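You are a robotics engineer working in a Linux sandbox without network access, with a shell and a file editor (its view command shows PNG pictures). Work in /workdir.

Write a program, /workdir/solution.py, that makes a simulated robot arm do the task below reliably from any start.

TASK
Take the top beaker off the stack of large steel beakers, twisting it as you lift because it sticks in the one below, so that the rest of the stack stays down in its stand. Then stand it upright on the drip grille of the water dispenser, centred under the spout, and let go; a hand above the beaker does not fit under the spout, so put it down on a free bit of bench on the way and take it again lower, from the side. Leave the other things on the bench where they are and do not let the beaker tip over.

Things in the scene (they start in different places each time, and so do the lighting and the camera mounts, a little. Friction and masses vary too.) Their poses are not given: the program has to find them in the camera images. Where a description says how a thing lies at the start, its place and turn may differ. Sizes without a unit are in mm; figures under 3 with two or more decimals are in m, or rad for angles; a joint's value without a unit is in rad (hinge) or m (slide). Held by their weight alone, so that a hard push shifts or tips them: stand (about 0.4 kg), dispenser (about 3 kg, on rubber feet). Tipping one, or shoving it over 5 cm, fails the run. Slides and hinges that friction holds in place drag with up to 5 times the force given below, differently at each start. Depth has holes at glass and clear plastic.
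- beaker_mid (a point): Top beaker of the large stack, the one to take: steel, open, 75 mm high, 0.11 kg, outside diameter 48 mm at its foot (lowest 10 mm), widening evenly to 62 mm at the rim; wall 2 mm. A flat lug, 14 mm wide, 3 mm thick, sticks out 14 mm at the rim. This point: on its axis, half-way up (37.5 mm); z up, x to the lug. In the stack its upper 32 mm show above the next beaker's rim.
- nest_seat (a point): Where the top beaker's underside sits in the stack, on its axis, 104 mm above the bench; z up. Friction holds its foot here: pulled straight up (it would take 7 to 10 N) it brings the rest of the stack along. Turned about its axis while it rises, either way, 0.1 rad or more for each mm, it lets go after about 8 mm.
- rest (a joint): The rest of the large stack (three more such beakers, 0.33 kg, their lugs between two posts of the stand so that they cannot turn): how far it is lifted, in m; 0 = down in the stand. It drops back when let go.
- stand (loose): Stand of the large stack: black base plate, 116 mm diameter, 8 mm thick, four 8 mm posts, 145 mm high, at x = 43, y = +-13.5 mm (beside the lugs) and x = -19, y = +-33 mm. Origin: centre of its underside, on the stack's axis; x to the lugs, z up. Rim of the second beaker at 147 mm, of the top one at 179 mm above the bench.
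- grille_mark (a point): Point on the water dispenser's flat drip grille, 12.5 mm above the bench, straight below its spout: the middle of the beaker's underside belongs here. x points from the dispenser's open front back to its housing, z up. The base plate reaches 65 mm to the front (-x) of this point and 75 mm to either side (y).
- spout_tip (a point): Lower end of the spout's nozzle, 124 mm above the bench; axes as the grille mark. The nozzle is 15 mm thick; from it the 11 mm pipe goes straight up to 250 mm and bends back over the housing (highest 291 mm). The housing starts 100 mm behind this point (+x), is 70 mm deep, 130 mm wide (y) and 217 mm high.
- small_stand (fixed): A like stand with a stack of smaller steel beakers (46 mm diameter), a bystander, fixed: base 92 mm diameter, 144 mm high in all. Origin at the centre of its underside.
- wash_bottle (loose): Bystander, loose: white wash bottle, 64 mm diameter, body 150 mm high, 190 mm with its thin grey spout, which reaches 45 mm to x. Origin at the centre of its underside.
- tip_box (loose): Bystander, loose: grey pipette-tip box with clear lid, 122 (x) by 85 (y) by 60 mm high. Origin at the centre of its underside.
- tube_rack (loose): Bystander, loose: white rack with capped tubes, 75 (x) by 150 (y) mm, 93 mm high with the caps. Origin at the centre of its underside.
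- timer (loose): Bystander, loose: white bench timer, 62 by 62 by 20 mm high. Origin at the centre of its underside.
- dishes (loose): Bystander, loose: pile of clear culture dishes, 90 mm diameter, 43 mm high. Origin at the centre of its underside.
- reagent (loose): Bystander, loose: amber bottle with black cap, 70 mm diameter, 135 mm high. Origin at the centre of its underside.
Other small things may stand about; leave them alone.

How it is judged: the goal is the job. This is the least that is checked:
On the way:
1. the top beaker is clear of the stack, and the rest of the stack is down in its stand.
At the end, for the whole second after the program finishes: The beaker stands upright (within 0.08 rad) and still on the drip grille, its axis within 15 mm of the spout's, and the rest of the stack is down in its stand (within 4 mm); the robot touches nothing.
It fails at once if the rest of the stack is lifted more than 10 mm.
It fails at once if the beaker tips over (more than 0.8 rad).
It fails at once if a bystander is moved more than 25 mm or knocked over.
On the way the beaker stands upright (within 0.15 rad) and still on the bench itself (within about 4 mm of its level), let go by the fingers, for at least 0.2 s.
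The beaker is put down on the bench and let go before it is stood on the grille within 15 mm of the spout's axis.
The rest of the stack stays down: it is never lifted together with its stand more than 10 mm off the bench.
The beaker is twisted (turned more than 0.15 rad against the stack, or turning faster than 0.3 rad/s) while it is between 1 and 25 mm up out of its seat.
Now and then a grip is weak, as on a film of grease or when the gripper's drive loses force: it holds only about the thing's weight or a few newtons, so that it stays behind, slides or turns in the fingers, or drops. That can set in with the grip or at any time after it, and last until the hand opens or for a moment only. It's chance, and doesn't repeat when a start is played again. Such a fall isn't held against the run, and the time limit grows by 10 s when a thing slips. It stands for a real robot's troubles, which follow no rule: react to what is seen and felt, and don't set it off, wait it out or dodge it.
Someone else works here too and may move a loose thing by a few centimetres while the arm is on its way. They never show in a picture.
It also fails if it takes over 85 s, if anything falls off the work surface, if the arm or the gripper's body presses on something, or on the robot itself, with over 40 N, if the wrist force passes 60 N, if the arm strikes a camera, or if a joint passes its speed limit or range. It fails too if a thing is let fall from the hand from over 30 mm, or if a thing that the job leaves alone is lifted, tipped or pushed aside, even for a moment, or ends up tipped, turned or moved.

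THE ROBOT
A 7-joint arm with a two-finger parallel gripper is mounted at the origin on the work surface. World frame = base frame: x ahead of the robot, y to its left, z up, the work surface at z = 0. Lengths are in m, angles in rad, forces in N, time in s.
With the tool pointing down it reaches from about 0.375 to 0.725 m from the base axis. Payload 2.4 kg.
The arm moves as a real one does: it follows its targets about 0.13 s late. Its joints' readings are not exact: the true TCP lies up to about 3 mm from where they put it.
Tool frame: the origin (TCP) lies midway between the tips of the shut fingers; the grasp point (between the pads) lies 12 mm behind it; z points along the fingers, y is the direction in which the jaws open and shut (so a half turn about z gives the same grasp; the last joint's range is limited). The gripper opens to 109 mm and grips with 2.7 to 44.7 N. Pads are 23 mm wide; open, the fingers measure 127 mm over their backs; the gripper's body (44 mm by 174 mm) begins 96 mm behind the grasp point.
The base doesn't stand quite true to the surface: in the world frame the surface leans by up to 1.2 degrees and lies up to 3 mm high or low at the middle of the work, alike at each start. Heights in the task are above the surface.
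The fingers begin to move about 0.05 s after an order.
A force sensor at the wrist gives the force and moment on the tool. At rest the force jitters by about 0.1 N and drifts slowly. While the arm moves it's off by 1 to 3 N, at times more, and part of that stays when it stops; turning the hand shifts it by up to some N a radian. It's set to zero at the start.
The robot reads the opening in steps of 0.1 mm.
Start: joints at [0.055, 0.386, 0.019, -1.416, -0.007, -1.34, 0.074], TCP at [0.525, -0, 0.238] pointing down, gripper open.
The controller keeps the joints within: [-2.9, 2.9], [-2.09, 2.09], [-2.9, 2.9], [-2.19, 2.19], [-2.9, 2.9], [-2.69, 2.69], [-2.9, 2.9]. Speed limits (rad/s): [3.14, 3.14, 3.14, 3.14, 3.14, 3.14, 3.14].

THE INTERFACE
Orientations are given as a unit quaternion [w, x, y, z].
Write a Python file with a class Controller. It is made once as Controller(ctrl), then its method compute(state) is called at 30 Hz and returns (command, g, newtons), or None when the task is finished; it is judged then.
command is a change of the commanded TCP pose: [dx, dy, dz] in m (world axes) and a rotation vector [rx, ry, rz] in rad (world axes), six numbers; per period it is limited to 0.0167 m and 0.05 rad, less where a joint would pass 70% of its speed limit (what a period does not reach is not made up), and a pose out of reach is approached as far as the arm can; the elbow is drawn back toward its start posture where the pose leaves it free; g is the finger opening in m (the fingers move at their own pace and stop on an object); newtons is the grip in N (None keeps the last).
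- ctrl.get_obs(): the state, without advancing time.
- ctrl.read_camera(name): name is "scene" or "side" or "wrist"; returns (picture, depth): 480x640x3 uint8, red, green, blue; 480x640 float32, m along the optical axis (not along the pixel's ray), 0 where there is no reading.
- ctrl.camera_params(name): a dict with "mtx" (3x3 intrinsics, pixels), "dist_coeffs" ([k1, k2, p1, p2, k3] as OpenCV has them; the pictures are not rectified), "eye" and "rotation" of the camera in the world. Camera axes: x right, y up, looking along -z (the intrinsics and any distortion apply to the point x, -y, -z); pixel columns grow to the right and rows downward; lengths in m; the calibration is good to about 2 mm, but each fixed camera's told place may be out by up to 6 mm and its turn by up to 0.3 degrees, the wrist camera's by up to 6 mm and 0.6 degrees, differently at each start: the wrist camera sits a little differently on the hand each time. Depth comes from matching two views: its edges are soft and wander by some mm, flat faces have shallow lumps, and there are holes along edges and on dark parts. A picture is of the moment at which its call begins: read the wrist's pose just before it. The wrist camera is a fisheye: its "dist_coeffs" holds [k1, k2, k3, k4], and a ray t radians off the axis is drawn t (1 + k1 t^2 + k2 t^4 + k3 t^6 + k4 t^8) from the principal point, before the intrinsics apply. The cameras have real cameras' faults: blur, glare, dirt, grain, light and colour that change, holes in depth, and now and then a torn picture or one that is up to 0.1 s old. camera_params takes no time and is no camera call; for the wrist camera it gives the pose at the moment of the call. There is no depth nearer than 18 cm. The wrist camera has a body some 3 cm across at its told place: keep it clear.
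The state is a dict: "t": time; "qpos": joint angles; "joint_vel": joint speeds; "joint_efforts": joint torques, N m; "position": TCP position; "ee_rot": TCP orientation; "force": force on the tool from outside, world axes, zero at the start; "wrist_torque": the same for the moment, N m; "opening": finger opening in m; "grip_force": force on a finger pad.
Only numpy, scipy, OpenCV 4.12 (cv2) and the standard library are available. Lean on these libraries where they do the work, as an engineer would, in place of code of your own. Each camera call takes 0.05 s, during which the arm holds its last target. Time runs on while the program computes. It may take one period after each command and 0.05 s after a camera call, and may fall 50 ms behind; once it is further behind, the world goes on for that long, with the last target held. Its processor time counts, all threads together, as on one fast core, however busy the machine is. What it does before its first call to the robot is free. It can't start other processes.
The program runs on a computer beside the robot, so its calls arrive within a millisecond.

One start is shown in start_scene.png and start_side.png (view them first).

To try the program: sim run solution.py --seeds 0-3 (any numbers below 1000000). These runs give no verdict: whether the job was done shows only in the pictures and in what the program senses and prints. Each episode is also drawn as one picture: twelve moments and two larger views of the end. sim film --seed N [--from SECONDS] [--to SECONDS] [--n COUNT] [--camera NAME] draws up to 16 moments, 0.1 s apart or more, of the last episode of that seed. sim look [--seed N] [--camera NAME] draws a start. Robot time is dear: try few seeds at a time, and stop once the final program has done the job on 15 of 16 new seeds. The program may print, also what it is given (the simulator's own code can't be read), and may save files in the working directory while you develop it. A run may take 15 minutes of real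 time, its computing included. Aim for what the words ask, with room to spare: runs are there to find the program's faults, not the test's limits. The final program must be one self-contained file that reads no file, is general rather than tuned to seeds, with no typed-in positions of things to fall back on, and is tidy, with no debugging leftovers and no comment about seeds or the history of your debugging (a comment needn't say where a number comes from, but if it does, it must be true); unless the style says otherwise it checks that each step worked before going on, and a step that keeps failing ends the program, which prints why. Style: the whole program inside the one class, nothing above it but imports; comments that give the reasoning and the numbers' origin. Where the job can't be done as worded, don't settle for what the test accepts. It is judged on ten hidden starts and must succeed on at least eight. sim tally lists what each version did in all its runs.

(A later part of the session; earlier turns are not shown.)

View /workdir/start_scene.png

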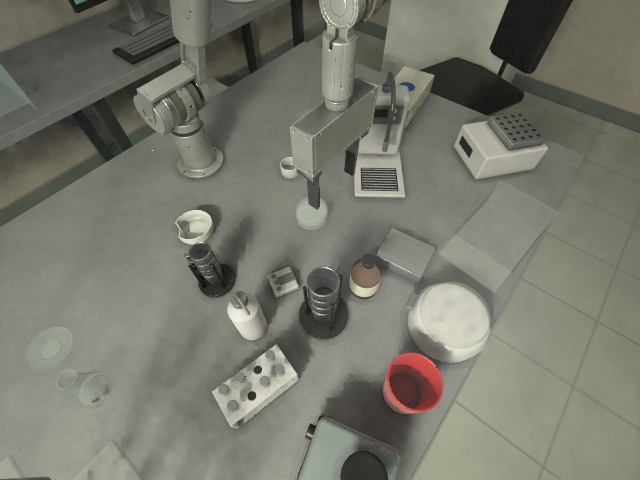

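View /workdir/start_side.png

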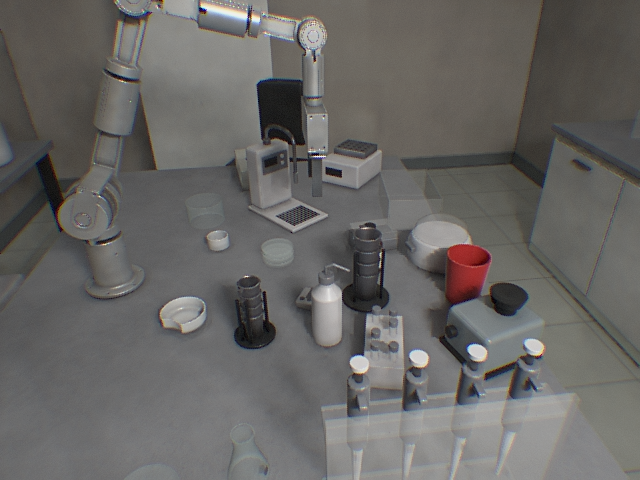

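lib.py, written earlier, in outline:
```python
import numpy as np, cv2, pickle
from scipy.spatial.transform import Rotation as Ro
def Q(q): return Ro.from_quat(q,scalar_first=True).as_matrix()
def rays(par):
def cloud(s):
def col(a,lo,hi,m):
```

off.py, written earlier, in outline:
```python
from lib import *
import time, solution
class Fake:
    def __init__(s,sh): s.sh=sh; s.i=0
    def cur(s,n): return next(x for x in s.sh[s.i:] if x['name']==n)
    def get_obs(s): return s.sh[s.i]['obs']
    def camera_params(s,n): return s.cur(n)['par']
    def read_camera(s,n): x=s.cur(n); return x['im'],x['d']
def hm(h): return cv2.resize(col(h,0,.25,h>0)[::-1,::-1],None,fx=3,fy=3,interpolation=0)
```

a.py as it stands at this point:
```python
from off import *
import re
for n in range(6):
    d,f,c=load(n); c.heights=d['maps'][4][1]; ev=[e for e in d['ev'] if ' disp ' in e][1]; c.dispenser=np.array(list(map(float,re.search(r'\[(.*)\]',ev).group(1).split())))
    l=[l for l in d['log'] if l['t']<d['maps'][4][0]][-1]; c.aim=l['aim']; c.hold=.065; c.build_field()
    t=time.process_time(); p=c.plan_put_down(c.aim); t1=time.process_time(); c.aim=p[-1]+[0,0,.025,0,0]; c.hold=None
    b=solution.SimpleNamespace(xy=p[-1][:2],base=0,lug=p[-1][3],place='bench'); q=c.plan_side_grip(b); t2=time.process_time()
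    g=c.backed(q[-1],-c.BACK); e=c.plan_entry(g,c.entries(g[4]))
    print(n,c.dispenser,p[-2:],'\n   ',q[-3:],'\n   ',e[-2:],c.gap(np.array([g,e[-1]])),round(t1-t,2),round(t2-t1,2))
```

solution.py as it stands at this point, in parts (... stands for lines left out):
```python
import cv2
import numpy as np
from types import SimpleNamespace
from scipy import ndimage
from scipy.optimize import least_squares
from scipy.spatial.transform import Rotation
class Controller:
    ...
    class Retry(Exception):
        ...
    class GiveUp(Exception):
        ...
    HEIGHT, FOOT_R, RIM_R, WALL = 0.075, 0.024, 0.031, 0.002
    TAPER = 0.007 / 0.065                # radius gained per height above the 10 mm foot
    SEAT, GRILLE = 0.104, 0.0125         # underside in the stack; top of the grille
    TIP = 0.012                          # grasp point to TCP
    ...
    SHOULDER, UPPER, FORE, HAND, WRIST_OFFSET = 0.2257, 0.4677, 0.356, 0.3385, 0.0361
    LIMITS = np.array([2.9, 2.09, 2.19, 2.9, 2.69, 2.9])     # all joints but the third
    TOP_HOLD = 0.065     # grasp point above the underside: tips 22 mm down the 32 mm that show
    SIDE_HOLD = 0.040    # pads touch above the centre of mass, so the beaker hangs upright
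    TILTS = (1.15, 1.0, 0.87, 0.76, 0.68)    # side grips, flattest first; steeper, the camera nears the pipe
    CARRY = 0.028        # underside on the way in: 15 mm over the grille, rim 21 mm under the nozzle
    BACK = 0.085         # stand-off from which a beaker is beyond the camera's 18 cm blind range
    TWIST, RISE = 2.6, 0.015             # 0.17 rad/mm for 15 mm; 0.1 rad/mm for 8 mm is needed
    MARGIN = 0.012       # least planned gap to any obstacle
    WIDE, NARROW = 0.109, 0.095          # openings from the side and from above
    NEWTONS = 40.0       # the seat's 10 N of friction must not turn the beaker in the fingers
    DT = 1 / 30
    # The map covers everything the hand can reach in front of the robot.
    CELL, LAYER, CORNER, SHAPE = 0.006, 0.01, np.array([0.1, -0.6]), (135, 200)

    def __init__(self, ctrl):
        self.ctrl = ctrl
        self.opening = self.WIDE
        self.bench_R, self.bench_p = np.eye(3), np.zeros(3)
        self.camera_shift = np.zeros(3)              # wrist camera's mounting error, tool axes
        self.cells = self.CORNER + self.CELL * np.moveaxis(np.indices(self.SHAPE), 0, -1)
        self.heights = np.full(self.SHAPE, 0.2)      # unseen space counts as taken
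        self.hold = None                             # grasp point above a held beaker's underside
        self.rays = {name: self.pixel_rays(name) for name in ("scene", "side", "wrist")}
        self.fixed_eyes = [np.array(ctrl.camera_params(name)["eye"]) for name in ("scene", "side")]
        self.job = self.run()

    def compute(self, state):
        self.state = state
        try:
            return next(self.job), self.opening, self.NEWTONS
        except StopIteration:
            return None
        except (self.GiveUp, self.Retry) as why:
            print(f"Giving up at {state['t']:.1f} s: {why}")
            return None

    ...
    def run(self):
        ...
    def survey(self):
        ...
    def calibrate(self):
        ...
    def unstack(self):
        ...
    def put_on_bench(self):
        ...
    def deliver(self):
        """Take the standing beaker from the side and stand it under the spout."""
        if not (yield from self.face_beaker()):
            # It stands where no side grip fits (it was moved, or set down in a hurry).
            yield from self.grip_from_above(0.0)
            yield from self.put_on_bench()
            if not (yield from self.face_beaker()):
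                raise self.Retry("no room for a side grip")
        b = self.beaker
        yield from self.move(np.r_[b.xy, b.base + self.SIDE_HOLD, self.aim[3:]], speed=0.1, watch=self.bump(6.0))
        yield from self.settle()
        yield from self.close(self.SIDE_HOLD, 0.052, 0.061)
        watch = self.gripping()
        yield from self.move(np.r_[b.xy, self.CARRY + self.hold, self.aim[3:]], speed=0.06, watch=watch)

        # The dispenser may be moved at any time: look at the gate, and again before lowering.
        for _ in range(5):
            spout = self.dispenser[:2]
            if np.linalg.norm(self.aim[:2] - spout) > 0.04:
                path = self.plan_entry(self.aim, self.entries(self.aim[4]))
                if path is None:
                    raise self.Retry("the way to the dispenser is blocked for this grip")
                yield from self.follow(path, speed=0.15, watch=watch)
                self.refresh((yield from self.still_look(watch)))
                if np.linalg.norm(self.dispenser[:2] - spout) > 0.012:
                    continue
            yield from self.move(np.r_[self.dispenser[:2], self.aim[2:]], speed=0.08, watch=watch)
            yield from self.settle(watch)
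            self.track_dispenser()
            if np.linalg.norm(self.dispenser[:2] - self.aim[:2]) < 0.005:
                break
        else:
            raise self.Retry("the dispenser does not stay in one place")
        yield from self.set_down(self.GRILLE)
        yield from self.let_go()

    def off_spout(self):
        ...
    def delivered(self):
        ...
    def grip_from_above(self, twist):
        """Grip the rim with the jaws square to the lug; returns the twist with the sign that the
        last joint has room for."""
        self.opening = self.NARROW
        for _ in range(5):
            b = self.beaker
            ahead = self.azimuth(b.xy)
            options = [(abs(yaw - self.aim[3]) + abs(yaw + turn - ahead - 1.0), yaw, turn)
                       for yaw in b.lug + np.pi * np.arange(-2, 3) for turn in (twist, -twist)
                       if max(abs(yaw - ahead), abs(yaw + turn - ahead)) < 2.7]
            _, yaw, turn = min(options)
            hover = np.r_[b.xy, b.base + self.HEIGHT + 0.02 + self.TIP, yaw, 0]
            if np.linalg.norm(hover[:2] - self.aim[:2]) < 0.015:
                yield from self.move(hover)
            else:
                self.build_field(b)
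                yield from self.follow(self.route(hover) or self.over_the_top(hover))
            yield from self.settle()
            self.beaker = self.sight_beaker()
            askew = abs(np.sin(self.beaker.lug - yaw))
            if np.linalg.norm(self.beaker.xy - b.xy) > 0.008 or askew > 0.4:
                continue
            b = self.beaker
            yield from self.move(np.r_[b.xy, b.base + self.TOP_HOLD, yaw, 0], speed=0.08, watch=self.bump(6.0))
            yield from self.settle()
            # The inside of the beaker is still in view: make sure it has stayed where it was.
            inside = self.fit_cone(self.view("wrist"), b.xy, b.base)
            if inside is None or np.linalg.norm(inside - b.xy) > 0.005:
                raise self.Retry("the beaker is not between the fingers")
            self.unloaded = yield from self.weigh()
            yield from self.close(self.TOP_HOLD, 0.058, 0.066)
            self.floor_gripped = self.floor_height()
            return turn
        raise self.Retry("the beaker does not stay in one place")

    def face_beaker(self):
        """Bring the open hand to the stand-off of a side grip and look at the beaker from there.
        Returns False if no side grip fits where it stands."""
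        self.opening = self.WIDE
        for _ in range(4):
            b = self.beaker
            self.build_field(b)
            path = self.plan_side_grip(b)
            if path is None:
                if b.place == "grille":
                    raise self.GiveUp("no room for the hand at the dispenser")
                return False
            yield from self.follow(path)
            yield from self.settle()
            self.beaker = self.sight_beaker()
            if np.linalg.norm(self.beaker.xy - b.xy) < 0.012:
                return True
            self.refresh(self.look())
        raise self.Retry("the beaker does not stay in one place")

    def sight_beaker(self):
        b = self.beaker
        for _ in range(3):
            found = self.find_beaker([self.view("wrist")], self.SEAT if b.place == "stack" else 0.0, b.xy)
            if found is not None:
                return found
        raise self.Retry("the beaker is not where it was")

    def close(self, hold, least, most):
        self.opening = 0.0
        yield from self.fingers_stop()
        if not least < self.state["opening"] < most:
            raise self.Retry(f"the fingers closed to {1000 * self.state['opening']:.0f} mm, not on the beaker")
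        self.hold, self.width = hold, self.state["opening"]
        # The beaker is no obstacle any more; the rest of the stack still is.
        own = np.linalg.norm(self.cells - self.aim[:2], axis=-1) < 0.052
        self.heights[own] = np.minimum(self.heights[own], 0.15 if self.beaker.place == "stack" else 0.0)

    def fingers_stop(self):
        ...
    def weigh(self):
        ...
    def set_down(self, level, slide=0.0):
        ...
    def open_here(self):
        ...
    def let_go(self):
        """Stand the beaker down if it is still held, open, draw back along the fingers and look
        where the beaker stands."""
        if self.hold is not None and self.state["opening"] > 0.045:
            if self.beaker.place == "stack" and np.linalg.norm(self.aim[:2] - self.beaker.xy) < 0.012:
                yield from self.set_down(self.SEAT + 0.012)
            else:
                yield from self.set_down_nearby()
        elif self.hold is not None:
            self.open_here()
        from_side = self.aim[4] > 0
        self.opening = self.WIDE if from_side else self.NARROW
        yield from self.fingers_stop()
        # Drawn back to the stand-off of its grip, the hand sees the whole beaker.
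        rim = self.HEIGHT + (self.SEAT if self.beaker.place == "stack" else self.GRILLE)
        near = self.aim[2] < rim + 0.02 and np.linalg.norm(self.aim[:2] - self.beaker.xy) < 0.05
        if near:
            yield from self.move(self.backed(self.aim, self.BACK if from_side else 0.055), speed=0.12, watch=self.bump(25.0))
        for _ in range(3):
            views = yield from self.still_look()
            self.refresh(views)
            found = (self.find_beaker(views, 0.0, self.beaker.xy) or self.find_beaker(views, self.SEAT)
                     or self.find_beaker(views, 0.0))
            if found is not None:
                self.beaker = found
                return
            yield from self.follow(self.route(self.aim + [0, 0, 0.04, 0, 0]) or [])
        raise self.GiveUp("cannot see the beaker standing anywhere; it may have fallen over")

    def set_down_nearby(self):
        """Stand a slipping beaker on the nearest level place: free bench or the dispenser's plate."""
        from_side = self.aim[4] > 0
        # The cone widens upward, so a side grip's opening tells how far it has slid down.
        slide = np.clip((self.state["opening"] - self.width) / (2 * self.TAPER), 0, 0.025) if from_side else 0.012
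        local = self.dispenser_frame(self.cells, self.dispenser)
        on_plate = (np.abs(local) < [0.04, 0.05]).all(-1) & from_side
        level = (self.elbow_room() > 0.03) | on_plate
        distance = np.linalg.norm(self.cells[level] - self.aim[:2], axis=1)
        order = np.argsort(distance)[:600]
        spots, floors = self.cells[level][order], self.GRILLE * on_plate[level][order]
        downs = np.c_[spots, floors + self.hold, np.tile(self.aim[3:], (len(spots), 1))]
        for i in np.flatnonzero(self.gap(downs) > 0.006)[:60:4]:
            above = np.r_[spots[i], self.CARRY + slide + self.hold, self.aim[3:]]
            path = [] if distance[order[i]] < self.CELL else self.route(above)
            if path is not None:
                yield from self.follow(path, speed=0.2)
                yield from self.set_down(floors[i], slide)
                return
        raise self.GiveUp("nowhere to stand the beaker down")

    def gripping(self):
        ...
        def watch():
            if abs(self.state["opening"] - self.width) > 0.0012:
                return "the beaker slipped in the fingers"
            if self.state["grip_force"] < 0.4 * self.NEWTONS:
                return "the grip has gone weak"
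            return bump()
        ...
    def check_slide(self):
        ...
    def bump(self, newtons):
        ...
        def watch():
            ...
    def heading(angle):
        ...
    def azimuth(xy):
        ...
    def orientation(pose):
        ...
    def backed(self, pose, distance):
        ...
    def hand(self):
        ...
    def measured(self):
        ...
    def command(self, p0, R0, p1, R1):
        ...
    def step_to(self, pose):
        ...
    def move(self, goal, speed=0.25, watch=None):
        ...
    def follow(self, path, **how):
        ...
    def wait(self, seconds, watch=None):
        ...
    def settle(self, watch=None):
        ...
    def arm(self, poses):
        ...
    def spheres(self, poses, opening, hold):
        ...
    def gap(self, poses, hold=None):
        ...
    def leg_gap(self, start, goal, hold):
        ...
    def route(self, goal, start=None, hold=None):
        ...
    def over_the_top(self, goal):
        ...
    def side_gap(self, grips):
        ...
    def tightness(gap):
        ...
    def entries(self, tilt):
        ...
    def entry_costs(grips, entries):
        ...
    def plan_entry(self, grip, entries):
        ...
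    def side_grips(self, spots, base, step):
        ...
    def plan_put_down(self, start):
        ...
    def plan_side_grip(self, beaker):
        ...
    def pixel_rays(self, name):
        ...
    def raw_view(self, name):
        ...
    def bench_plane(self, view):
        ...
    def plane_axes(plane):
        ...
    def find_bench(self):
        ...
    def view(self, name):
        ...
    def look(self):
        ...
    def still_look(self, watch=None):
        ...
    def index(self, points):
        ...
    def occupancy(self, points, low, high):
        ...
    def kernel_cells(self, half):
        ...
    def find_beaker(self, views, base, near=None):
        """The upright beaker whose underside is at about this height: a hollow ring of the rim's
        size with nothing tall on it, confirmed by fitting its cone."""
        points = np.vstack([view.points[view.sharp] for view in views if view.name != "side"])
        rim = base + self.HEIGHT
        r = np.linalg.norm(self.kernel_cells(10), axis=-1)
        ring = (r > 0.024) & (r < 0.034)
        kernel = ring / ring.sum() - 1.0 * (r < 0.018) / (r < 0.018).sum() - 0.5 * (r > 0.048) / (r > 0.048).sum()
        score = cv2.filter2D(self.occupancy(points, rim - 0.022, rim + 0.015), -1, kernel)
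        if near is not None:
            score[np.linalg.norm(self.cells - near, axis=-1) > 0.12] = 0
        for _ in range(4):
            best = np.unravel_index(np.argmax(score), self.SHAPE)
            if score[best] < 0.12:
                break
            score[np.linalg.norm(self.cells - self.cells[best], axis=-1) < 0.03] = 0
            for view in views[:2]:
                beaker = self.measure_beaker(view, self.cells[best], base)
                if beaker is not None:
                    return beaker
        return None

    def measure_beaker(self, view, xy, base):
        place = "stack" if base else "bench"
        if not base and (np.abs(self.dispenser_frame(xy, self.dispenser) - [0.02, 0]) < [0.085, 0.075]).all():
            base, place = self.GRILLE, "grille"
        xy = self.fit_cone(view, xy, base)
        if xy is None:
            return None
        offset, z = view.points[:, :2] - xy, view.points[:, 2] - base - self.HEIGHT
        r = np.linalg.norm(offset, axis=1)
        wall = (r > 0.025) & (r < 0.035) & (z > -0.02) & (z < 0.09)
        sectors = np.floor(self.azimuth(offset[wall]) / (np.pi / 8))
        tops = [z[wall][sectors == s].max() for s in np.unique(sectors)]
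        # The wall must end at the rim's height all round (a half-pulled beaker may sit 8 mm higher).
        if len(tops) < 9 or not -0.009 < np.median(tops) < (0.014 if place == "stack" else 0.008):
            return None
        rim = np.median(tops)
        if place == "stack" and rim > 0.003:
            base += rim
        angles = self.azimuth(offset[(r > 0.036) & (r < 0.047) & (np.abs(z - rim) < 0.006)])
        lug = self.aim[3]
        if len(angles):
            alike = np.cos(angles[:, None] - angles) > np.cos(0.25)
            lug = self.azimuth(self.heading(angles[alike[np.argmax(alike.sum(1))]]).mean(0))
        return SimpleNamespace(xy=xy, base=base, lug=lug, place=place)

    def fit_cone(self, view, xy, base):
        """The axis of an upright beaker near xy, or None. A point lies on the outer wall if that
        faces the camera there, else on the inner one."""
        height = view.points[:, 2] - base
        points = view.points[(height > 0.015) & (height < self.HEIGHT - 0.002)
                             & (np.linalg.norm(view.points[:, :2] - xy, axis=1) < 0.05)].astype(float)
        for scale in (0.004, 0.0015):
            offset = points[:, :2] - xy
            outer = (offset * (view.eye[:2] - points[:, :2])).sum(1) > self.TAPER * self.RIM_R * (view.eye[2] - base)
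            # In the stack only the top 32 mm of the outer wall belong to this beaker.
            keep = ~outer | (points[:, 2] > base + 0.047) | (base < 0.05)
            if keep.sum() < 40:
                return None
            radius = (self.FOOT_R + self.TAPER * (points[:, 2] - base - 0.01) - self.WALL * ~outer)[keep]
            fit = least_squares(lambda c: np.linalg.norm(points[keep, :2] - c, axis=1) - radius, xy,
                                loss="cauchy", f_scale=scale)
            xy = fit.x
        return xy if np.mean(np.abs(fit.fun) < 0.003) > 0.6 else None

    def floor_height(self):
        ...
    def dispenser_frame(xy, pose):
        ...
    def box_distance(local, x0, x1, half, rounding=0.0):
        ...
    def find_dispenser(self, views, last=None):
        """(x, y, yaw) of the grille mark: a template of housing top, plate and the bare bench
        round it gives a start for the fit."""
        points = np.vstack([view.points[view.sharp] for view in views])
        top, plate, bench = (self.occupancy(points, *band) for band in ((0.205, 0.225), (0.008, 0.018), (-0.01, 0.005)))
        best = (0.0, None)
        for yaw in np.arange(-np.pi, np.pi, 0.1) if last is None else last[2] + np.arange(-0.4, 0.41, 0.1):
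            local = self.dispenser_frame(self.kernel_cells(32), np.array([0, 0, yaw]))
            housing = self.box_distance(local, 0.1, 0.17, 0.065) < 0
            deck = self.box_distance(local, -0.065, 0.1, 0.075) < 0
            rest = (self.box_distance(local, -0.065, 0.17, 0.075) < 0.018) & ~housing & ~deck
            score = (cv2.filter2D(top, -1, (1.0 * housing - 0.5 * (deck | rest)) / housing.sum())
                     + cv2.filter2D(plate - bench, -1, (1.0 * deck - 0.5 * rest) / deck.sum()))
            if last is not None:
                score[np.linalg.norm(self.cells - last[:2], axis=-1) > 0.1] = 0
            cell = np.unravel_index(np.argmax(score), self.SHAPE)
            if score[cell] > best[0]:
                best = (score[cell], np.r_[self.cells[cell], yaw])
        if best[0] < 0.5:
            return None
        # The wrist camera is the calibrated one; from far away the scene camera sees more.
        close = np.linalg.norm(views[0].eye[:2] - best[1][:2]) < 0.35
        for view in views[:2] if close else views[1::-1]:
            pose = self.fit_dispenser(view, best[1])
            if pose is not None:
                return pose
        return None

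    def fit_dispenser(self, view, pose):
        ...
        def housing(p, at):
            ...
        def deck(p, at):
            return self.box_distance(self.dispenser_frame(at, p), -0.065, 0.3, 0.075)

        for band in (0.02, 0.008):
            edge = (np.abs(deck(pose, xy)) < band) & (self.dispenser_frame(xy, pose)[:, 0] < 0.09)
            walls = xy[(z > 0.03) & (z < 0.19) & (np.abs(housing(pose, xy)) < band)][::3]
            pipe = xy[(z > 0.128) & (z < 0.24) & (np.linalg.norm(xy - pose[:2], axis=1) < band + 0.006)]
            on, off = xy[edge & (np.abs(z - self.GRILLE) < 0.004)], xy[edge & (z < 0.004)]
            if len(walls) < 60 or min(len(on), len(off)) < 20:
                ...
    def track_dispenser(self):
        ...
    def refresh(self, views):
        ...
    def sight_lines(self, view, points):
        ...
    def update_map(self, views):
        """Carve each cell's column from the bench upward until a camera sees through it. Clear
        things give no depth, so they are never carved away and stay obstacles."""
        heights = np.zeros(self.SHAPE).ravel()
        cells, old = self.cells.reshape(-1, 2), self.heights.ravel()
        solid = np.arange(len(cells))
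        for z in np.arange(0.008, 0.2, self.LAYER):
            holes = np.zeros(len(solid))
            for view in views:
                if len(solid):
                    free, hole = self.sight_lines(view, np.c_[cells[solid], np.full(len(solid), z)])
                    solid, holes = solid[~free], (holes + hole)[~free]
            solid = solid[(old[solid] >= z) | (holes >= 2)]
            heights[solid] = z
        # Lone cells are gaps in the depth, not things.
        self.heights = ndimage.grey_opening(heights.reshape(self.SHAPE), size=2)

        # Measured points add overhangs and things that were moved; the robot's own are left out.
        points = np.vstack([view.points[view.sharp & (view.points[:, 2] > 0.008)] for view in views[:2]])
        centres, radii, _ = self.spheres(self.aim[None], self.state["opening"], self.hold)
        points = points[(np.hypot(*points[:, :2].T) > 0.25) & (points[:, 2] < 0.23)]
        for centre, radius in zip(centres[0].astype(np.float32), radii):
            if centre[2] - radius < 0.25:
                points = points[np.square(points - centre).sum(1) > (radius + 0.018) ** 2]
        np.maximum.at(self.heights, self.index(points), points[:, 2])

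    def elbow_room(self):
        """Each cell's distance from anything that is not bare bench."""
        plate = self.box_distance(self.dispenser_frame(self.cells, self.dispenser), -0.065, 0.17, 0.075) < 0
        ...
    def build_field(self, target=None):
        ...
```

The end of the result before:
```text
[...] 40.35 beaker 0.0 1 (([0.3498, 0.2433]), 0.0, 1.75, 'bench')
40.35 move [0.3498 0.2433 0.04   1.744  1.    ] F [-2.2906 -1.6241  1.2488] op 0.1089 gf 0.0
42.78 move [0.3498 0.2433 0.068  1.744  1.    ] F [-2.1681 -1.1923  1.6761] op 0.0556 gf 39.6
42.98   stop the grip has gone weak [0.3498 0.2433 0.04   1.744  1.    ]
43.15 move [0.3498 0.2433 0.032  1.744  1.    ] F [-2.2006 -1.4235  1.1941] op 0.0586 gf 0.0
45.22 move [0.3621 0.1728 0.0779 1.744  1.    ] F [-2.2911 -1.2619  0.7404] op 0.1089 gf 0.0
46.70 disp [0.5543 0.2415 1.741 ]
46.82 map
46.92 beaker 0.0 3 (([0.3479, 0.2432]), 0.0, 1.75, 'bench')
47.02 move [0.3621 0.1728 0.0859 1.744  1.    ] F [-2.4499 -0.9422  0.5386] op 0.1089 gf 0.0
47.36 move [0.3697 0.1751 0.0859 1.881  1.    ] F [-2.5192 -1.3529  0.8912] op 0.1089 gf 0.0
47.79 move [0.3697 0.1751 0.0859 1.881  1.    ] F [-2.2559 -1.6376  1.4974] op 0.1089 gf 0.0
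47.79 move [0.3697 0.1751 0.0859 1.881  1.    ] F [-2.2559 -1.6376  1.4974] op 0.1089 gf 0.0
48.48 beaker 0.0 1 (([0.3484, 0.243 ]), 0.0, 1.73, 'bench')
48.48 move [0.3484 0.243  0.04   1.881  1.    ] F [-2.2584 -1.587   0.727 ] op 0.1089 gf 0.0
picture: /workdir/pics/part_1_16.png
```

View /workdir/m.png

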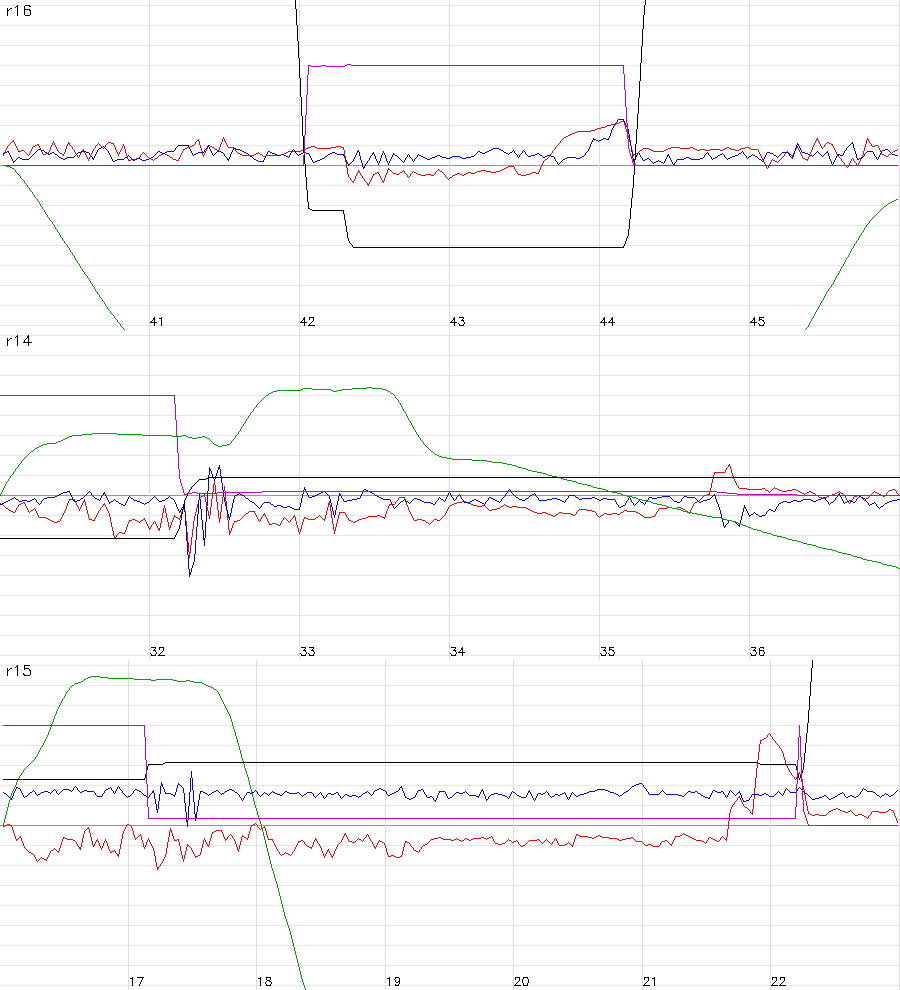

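```bash
cd /workdir; sim film --seed 16 --from 42.1 --to 42.6 --n 6 --camera wrist; sim film --seed 16 --from 42.1 --to 45.1 --n 4 --camera side;  python3 -c "
from lib import *
for l in pickle.load(open('runs/r16.pkl','rb'))['log']:
    if 41.9<l['t']<42.6 or 43.4<l['t']<44.3: print(round(l['t'],2),l['opening'],round(l['grip_force'],1),l['force'],l['wrist_torque'],l['position'][2].round(4))
"; sim tally
```

```text
picture: /workdir/pics/part_2_16.png
picture: /workdir/pics/part_3_16.png
41.92 0.073656 0.0 [2.5845 2.9528 0.6747] [-0.3947 -0.0011  0.0197] 0.0456
41.96 0.068688 0.0 [2.475  3.0345 0.6907] [-0.3997 -0.0086  0.0388] 0.0455
41.99 0.063828 0.0 [2.5113 2.9903 0.6698] [-0.39   -0.0013  0.0243] 0.0455
42.02 0.058968 0.0 [2.537  3.0732 0.7365] [-0.3924 -0.0127  0.0314] 0.0455
42.06 0.055836 39.7 [2.5353 2.8657 0.8512] [-0.3823  0.0145  0.0299] 0.0455
42.09 0.055728 39.6 [2.6249 2.9262 0.906 ] [-0.3649 -0.0093  0.0069] 0.0455
42.12 0.055728 39.6 [2.487  3.0158 0.8068] [-0.3715 -0.0017  0.0108] 0.0455
42.16 0.055728 39.6 [2.5975 2.9147 0.8497] [-0.374   0.0073  0.0174] 0.0455
42.19 0.055728 39.6 [2.5547 2.9588 0.8446] [-0.3682  0.012   0.025 ] 0.0455
42.23 0.055728 39.6 [2.5535 2.8126 0.8795] [-0.3612  0.0085  0.0302] 0.0455
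42.26 0.055728 39.6 [2.5392 2.9732 0.925 ] [-0.3515  0.0052  0.0267] 0.0455
42.29 0.055728 39.6 [2.5    2.8768 0.8768] [-0.3525 -0.0052  0.0252] 0.0456
42.33 0.054216 40.1 [ 2.2916  0.8981 -0.5849] [-0.5319  0.0038 -0.0019] 0.045
42.36 0.053891999999999995 39.9 [ 2.6583  3.0704 -0.8691] [-0.6727  0.0418  0.01  ] 0.0452
42.39 0.053891999999999995 39.9 [ 2.3405  4.0772 -0.2998] [-0.4865  0.0216  0.0363] 0.0451
42.42 0.053891999999999995 39.9 [ 2.8234  2.7185 -0.6809] [-0.6257  0.0169 -0.0083] 0.0452
42.46 0.053891999999999995 39.9 [ 2.6496  2.5668 -1.0112] [-0.6387  0.0225  0.0125] 0.0452
42.49 0.053891999999999995 39.9 [ 2.6821  3.206  -0.4949] [-0.5807  0.0231  0.032 ] 0.0452
42.52 0.053891999999999995 39.9 [ 3.0586  2.9263 -0.3697] [-0.5755 -0.0039  0.0023] 0.0452
42.56 0.053891999999999995 39.9 [ 2.5355  2.9239 -0.8898] [-0.6381  0.046   0.0329] 0.0451
42.59 0.053891999999999995 39.9 [ 2.8952  2.9851 -0.1837] [-0.5839  0.0085  0.0015] 0.0452
43.42 0.053891999999999995 39.9 [ 2.1247  2.9527 -0.0944] [-0.5857  0.0393  0.0357] 0.0399
43.46 0.053891999999999995 39.9 [ 2.5589  3.0474 -0.4557] [-0.6094  0.0225  0.0184] 0.0395
43.49 0.053891999999999995 39.9 [ 2.5989  3.0502 -0.5195] [-0.5986  0.0245  0.0356] 0.0392
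43.52 0.053891999999999995 39.9 [ 2.4623  3.1264 -0.4754] [-0.6001  0.0266  0.0204] 0.0389
43.56 0.053891999999999995 39.9 [ 2.6723  3.1786 -0.376 ] [-0.5989  0.0228  0.0237] 0.0386
43.59 0.053891999999999995 39.9 [ 2.7447  3.007  -0.4232] [-0.5987  0.0153  0.0278] 0.0383
43.62 0.053891999999999995 39.9 [2.7425 2.7947 0.1662] [-0.5163 -0.0056  0.02  ] 0.0382
43.66 0.053891999999999995 39.9 [2.6522 2.6807 0.3677] [-0.465  -0.0195  0.0247] 0.0381
43.69 0.053891999999999995 39.9 [2.8389 2.8162 0.7411] [-0.4151 -0.0258  0.022 ] 0.0382
43.73 0.053891999999999995 39.8 [2.6619 2.8027 1.0398] [-0.3682 -0.0488  0.0022] 0.0381
43.76 0.053891999999999995 39.8 [2.7158 2.8452 1.303 ] [-0.3364 -0.0672  0.0134] 0.0381
43.79 0.053891999999999995 39.8 [2.7012 2.7423 1.4611] [-0.3135 -0.0652  0.0191] 0.0381
43.83 0.053891999999999995 39.8 [2.6899 2.6002 1.5783] [-0.2941 -0.0758  0.0176] 0.038
43.86 0.053891999999999995 39.8 [2.6913 2.6725 1.6747] [-0.2658 -0.0768  0.0154] 0.038
43.89 0.053891999999999995 39.8 [2.6528 2.7518 1.662 ] [-0.2497 -0.0767  0.0225] 0.038
43.92 0.053891999999999995 39.8 [2.5134 2.6997 1.6796] [-0.246  -0.0603  0.0368] 0.038
43.96 0.053891999999999995 39.8 [2.4502 2.8921 1.7271] [-0.2224 -0.0573  0.0664] 0.038
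43.99 0.053891999999999995 39.8 [2.4887 2.7951 1.8285] [-0.2113 -0.0551  0.0581] 0.038
44.02 0.053891999999999995 39.8 [2.4183 2.8892 1.8696] [-0.2071 -0.0541  0.0664] 0.038
44.06 0.053891999999999995 39.8 [2.4022 3.0502 1.9831] [-0.1844 -0.0549  0.0646] 0.038
44.09 0.053891999999999995 39.8 [2.2125 3.0231 2.0072] [-0.168  -0.0469  0.0965] 0.038
44.12 0.053891999999999995 39.8 [2.1582 2.9489 2.0943] [-0.1543 -0.0354  0.1128] 0.0379
44.16 0.053891999999999995 39.8 [2.1249 2.9422 2.2014] [-0.132  -0.015   0.1133] 0.0379
44.19 0.05454 7.0 [1.9483 3.129  1.4009] [-0.2886 -0.0138  0.087 ] 0.0379
44.23 0.057131999999999995 0.0 [3.0764 2.8488 0.4699] [-0.4159 -0.0279  0.0087] 0.0375
44.26 0.060912 0.0 [2.657  2.7448 0.6323] [-0.4139 -0.0228  0.0302] 0.0375
44.29 0.065232 0.0 [2.9537 2.8778 0.8223] [-0.3943 -0.033   0.0123] 0.0375
version 1, probe.py: 3 runs, on seeds 0-2; peak wrist force 1 N, highest fall 0 mm, largest shift of a thing to be left alone 0 mm
version 2, dev.py: 1 runs, on seeds 0; peak wrist force 9 N, highest fall 0 mm, largest shift of a thing to be left alone 0 mm
version 3, dev.py: 6 runs, on seeds 1-6; peak wrist force 9 N, highest fall 0 mm, largest shift of a thing to be left alone 0 mm
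version 4, dev.py: 8 runs, on seeds 4,7-13; peak wrist force 12 N, highest fall 0 mm, largest shift of a thing to be left alone 0 mm
version 5, dev_AC.py: 1 runs, on seeds 14; peak wrist force 5 N, highest fall 0 mm, largest shift of a thing to be left alone 0 mm
version 6, dev_BD.py: 1 runs, on seeds 15; peak wrist force 9 N, highest fall 0 mm, largest shift of a thing to be left alone 0 mm
version 7, dev_EF.py: 1 runs, on seeds 16; peak wrist force 5 N, highest fall 10 mm, largest shift of a thing to be left alone 0 mm
version 8, dev_G.py: 1 runs, on seeds 17; peak wrist force 5 N, highest fall 0 mm, largest shift of a thing to be left alone 0 mm
The program as it stands hasn't run.
```

View /workdir/pics/part_2_16.png

View /workdir/pics/part_3_16.png

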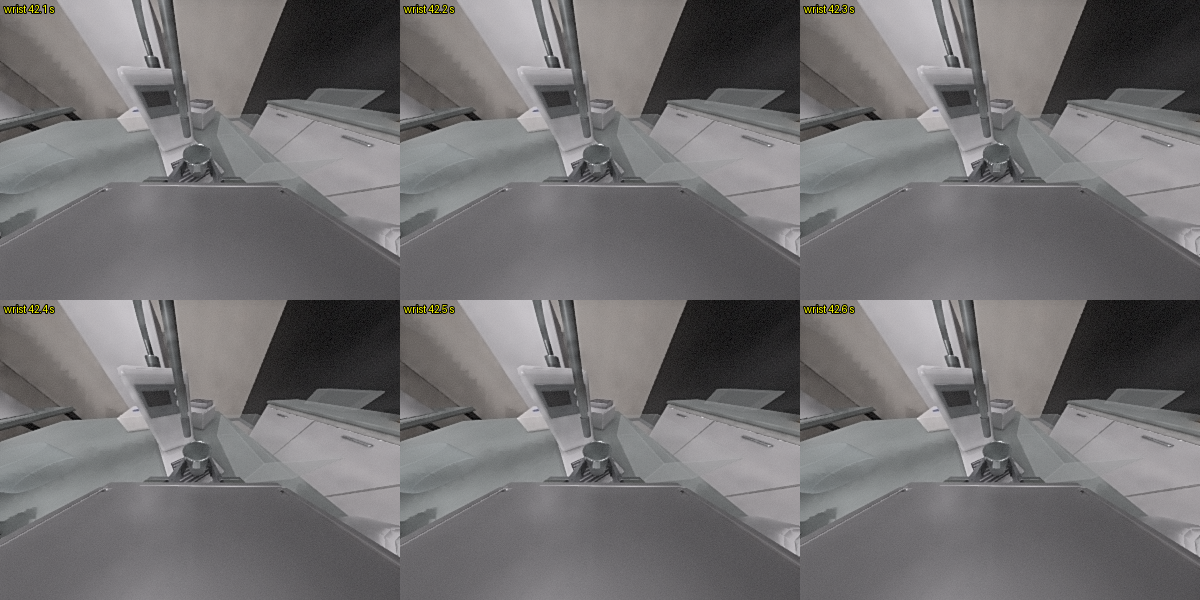

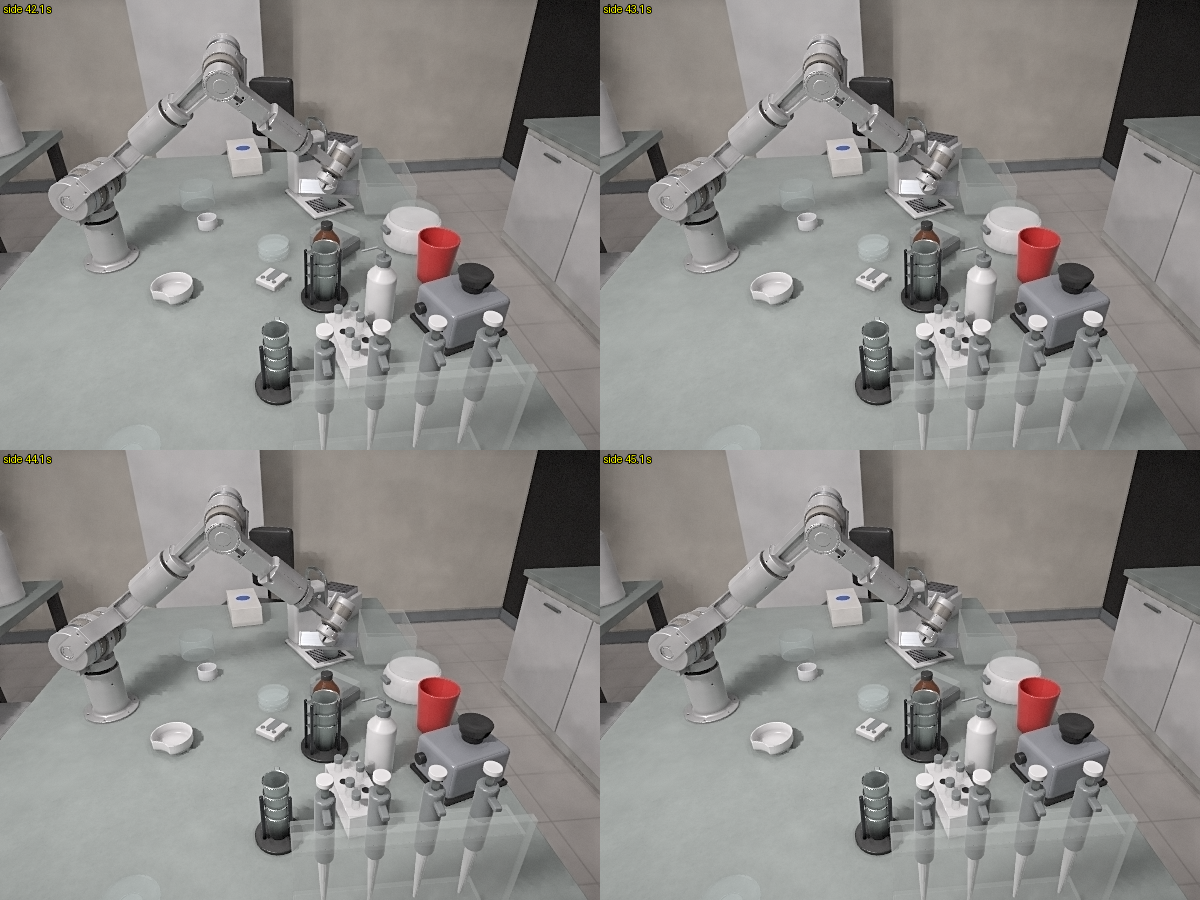

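```bash
cd /workdir; python3 - <<'E'
s=open('solution.py').read()
def rep(a,b):
    global s
    assert s.count(a)==1,(a,s.count(a)); s=s.replace(a,b)
rep("    NEWTONS = 40.0       # the seat's 10 N of friction must not turn the beaker in the fingers\n",
"""    FIRM = 40.0          # N, on the rim: the seat's friction must not turn the beaker in the fingers
    LIGHT = 8.0          # N, on the cone: ample for 1.1 N of weight; a hard squeeze wedges it upward
""")
rep("        self.opening = self.WIDE\n        self.bench_R","        self.opening, self.newtons = self.WIDE, self.LIGHT\n        self.bench_R")
rep("self.opening, self.NEWTONS\n","self.opening, self.newtons\n")
rep("0.4 * self.NEWTONS","0.4 * self.newtons")
rep("self.close(self.SIDE_HOLD, 0.052, 0.061)","self.close(self.SIDE_HOLD, self.LIGHT, 0.052, 0.0615)")
rep("self.close(self.TOP_HOLD, 0.058, 0.066)","self.close(self.TOP_HOLD, self.FIRM, 0.058, 0.066)")
rep("""    def close(self, hold, least, most):
        self.opening = 0.0
""","""    def close(self, hold, newtons, least, most):
        \"\"\"Grip, and check that the opening is the beaker's diameter at that height.\"\"\"
        self.opening, self.newtons = 0.0, newtons
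""")
rep("""        # The cone widens upward, so a side grip's opening tells how far it has slid down.
        slide = np.clip((self.state["opening"] - self.width) / (2 * self.TAPER), 0, 0.025) if from_side else 0.012
""","""        slide = 0.004 if from_side else 0.012
        if from_side:
            # The cone widens upward, so the opening tells how far it has slid down or up.
            self.hold += np.clip((self.state["opening"] - self.width) / (2 * self.TAPER), -0.012, 0.025)
            self.width = self.state["opening"]
""")
rep("""        np.maximum.at(self.heights, self.index(points), points[:, 2])
""","""        np.maximum.at(self.heights, self.index(points), points[:, 2])
        # A low speck of one or two cells is a stray reading.
        blobs = ndimage.label(self.heights > 0, np.ones((3, 3)))[0]
        self.heights[(np.bincount(blobs.ravel())[blobs] <= 2) & (self.heights < 0.03)] = 0
""")
rep("""                         or self.find""" if False else "        # Lone cells are gaps in the depth, not things.","        # Lone cells are pinholes in the depth, not things.")
open('solution.py','w').write(s)
E
cat > a.py <<'E'
from off import *
import re,inspect,textwrap,sys
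src=open('solution.py').read()
src=src.replace("            if score[best] < 0.12:","            REC.append(('ring',score[best]))\n            if score[best] < 0.12:")
src=src.replace("        rim = np.median(tops)\n","        rim = np.median(tops); REC.append(('sect',len(tops))); REC.append(('rim_'+place,rim))\n")
src=src.replace("        return xy if np.mean","        REC.append(('inl',np.mean(np.abs(fit.fun) < 0.003))); REC.append(('npts',len(fit.fun)))\n        return xy if np.mean")
src=src.replace("        if best[0] < 0.5:","        REC.append(('disp',best[0]))\n        if best[0] < 0.5:")
src=src.replace("            if len(walls) < 60","            REC.append(('walls',len(walls))); REC.append(('onoff',min(len(on),len(off))))\n            if len(walls) < 60")
REC=[]; ns={'REC':REC}; exec(src,ns); solution.Controller=ns['Controller']
S={}
for n in range(6,18):
    d,f,c=load(n); print(n,[e for e in d['ev'] if 'None' in e], d['shift'])
    for e in d['ev']:
        t=float(e.split()[0]); w=e.split()
        if w[1] not in('beaker','disp') or 'None' in e: continue
        f.i=max(i for i,s in enumerate(f.sh) if s['obs']['t']<t and s['name']=='wrist'); c.aim=f.sh[f.i]['aim']; REC.clear()
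        val=np.array(list(map(float,re.search(r'\[(.*?)\]',e).group(1).replace(',',' ').split())))
        if w[1]=='disp': c.dispenser=val; c.find_dispenser(c.look(),val); tag='d0' if t<1 else 'd'
        else: c.find_beaker(c.look() if w[3]=='3' else [c.view('wrist')],float(w[2]),val); tag='b%s_%s'%(w[2],w[3])
        for k,v in REC: S.setdefault(tag+' '+k,[]).append(v)
for k in sorted(S): print(k,len(S[k]),np.percentile(S[k],[0,5,50,100]))
E
OMP_NUM_THREADS=1 python3 a.py
```

```text
6 [] [ 0.0001 -0.0034  0.    ]
7 [] [-0.0013  0.0008  0.    ]
8 [] [-0.0027 -0.0017  0.    ]
9 [] [0.0003 0.0014 0.    ]
10 [] [0.0026 0.0019 0.    ]
11 [] [ 0.0037 -0.0017  0.    ]
12 [] [-0.003  -0.0016  0.    ]
13 [] [-0.0001 -0.0038  0.    ]
14 [] [ 0.0022 -0.0035  0.    ]
15 [] [-0.0028  0.0035  0.    ]
16 [] [ 0.002 -0.     0.   ]
17 ['16.63 beaker 0.0 3 None'] [-0.0042  0.0001  0.    ]
b0.0_1 inl 17 [0.8955 0.9157 0.9425 0.9623]
b0.0_1 npts 17 [1435.  1524.6 1710.  1882. ]
b0.0_1 rim_bench 15 [-0.      0.      0.0004  0.0009]
b0.0_1 rim_grille 2 [0.0002 0.0002 0.0002 0.0002]
b0.0_1 ring 17 [0.6903 0.721  0.8077 0.9231]
b0.0_1 sect 17 [16. 16. 16. 16.]
b0.0_3 inl 30 [0.8665 0.8819 0.9328 0.965 ]
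b0.0_3 npts 30 [1124.  1191.  1605.5 1941. ]
b0.0_3 rim_bench 15 [0.0003 0.0005 0.0008 0.0012]
b0.0_3 rim_grille 15 [0.     0.0001 0.0003 0.0007]
b0.0_3 ring 30 [0.75   0.7873 0.8846 0.9615]
b0.0_3 sect 30 [16. 16. 16. 16.]
b0.104_1 inl 37 [0.7516 0.764  0.811  0.8609]
b0.104_1 npts 37 [1035. 1081. 1231. 1544.]
b0.104_1 rim_stack 37 [0.0004 0.0004 0.0008 0.0051]
b0.104_1 ring 37 [0.5577 0.6099 0.7308 0.8826]
b0.104_1 sect 37 [16. 16. 16. 16.]
b0.104_3 inl 15 [0.3571 0.5793 0.8316 0.8955]
b0.104_3 npts 15 [  65.    68.5  965.  1484. ]
b0.104_3 rim_stack 13 [-0.0018 -0.0013  0.0005  0.0055]
b0.104_3 ring 13 [0.7308 0.7308 0.8977 0.9808]
b0.104_3 sect 13 [16. 16. 16. 16.]
d disp 84 [1.1116 1.29   1.5271 1.816 ]
d onoff 171 [   1.   202.5  748.  3507. ]
d walls 171 [   0.   113.5 1176.  2761. ]
d0 disp 12 [1.6712 1.6805 1.7787 1.8307]
d0 onoff 24 [ 142.    263.45  492.   1125.  ]
d0 walls 24 [521.  539.7 745.5 984. ]
```

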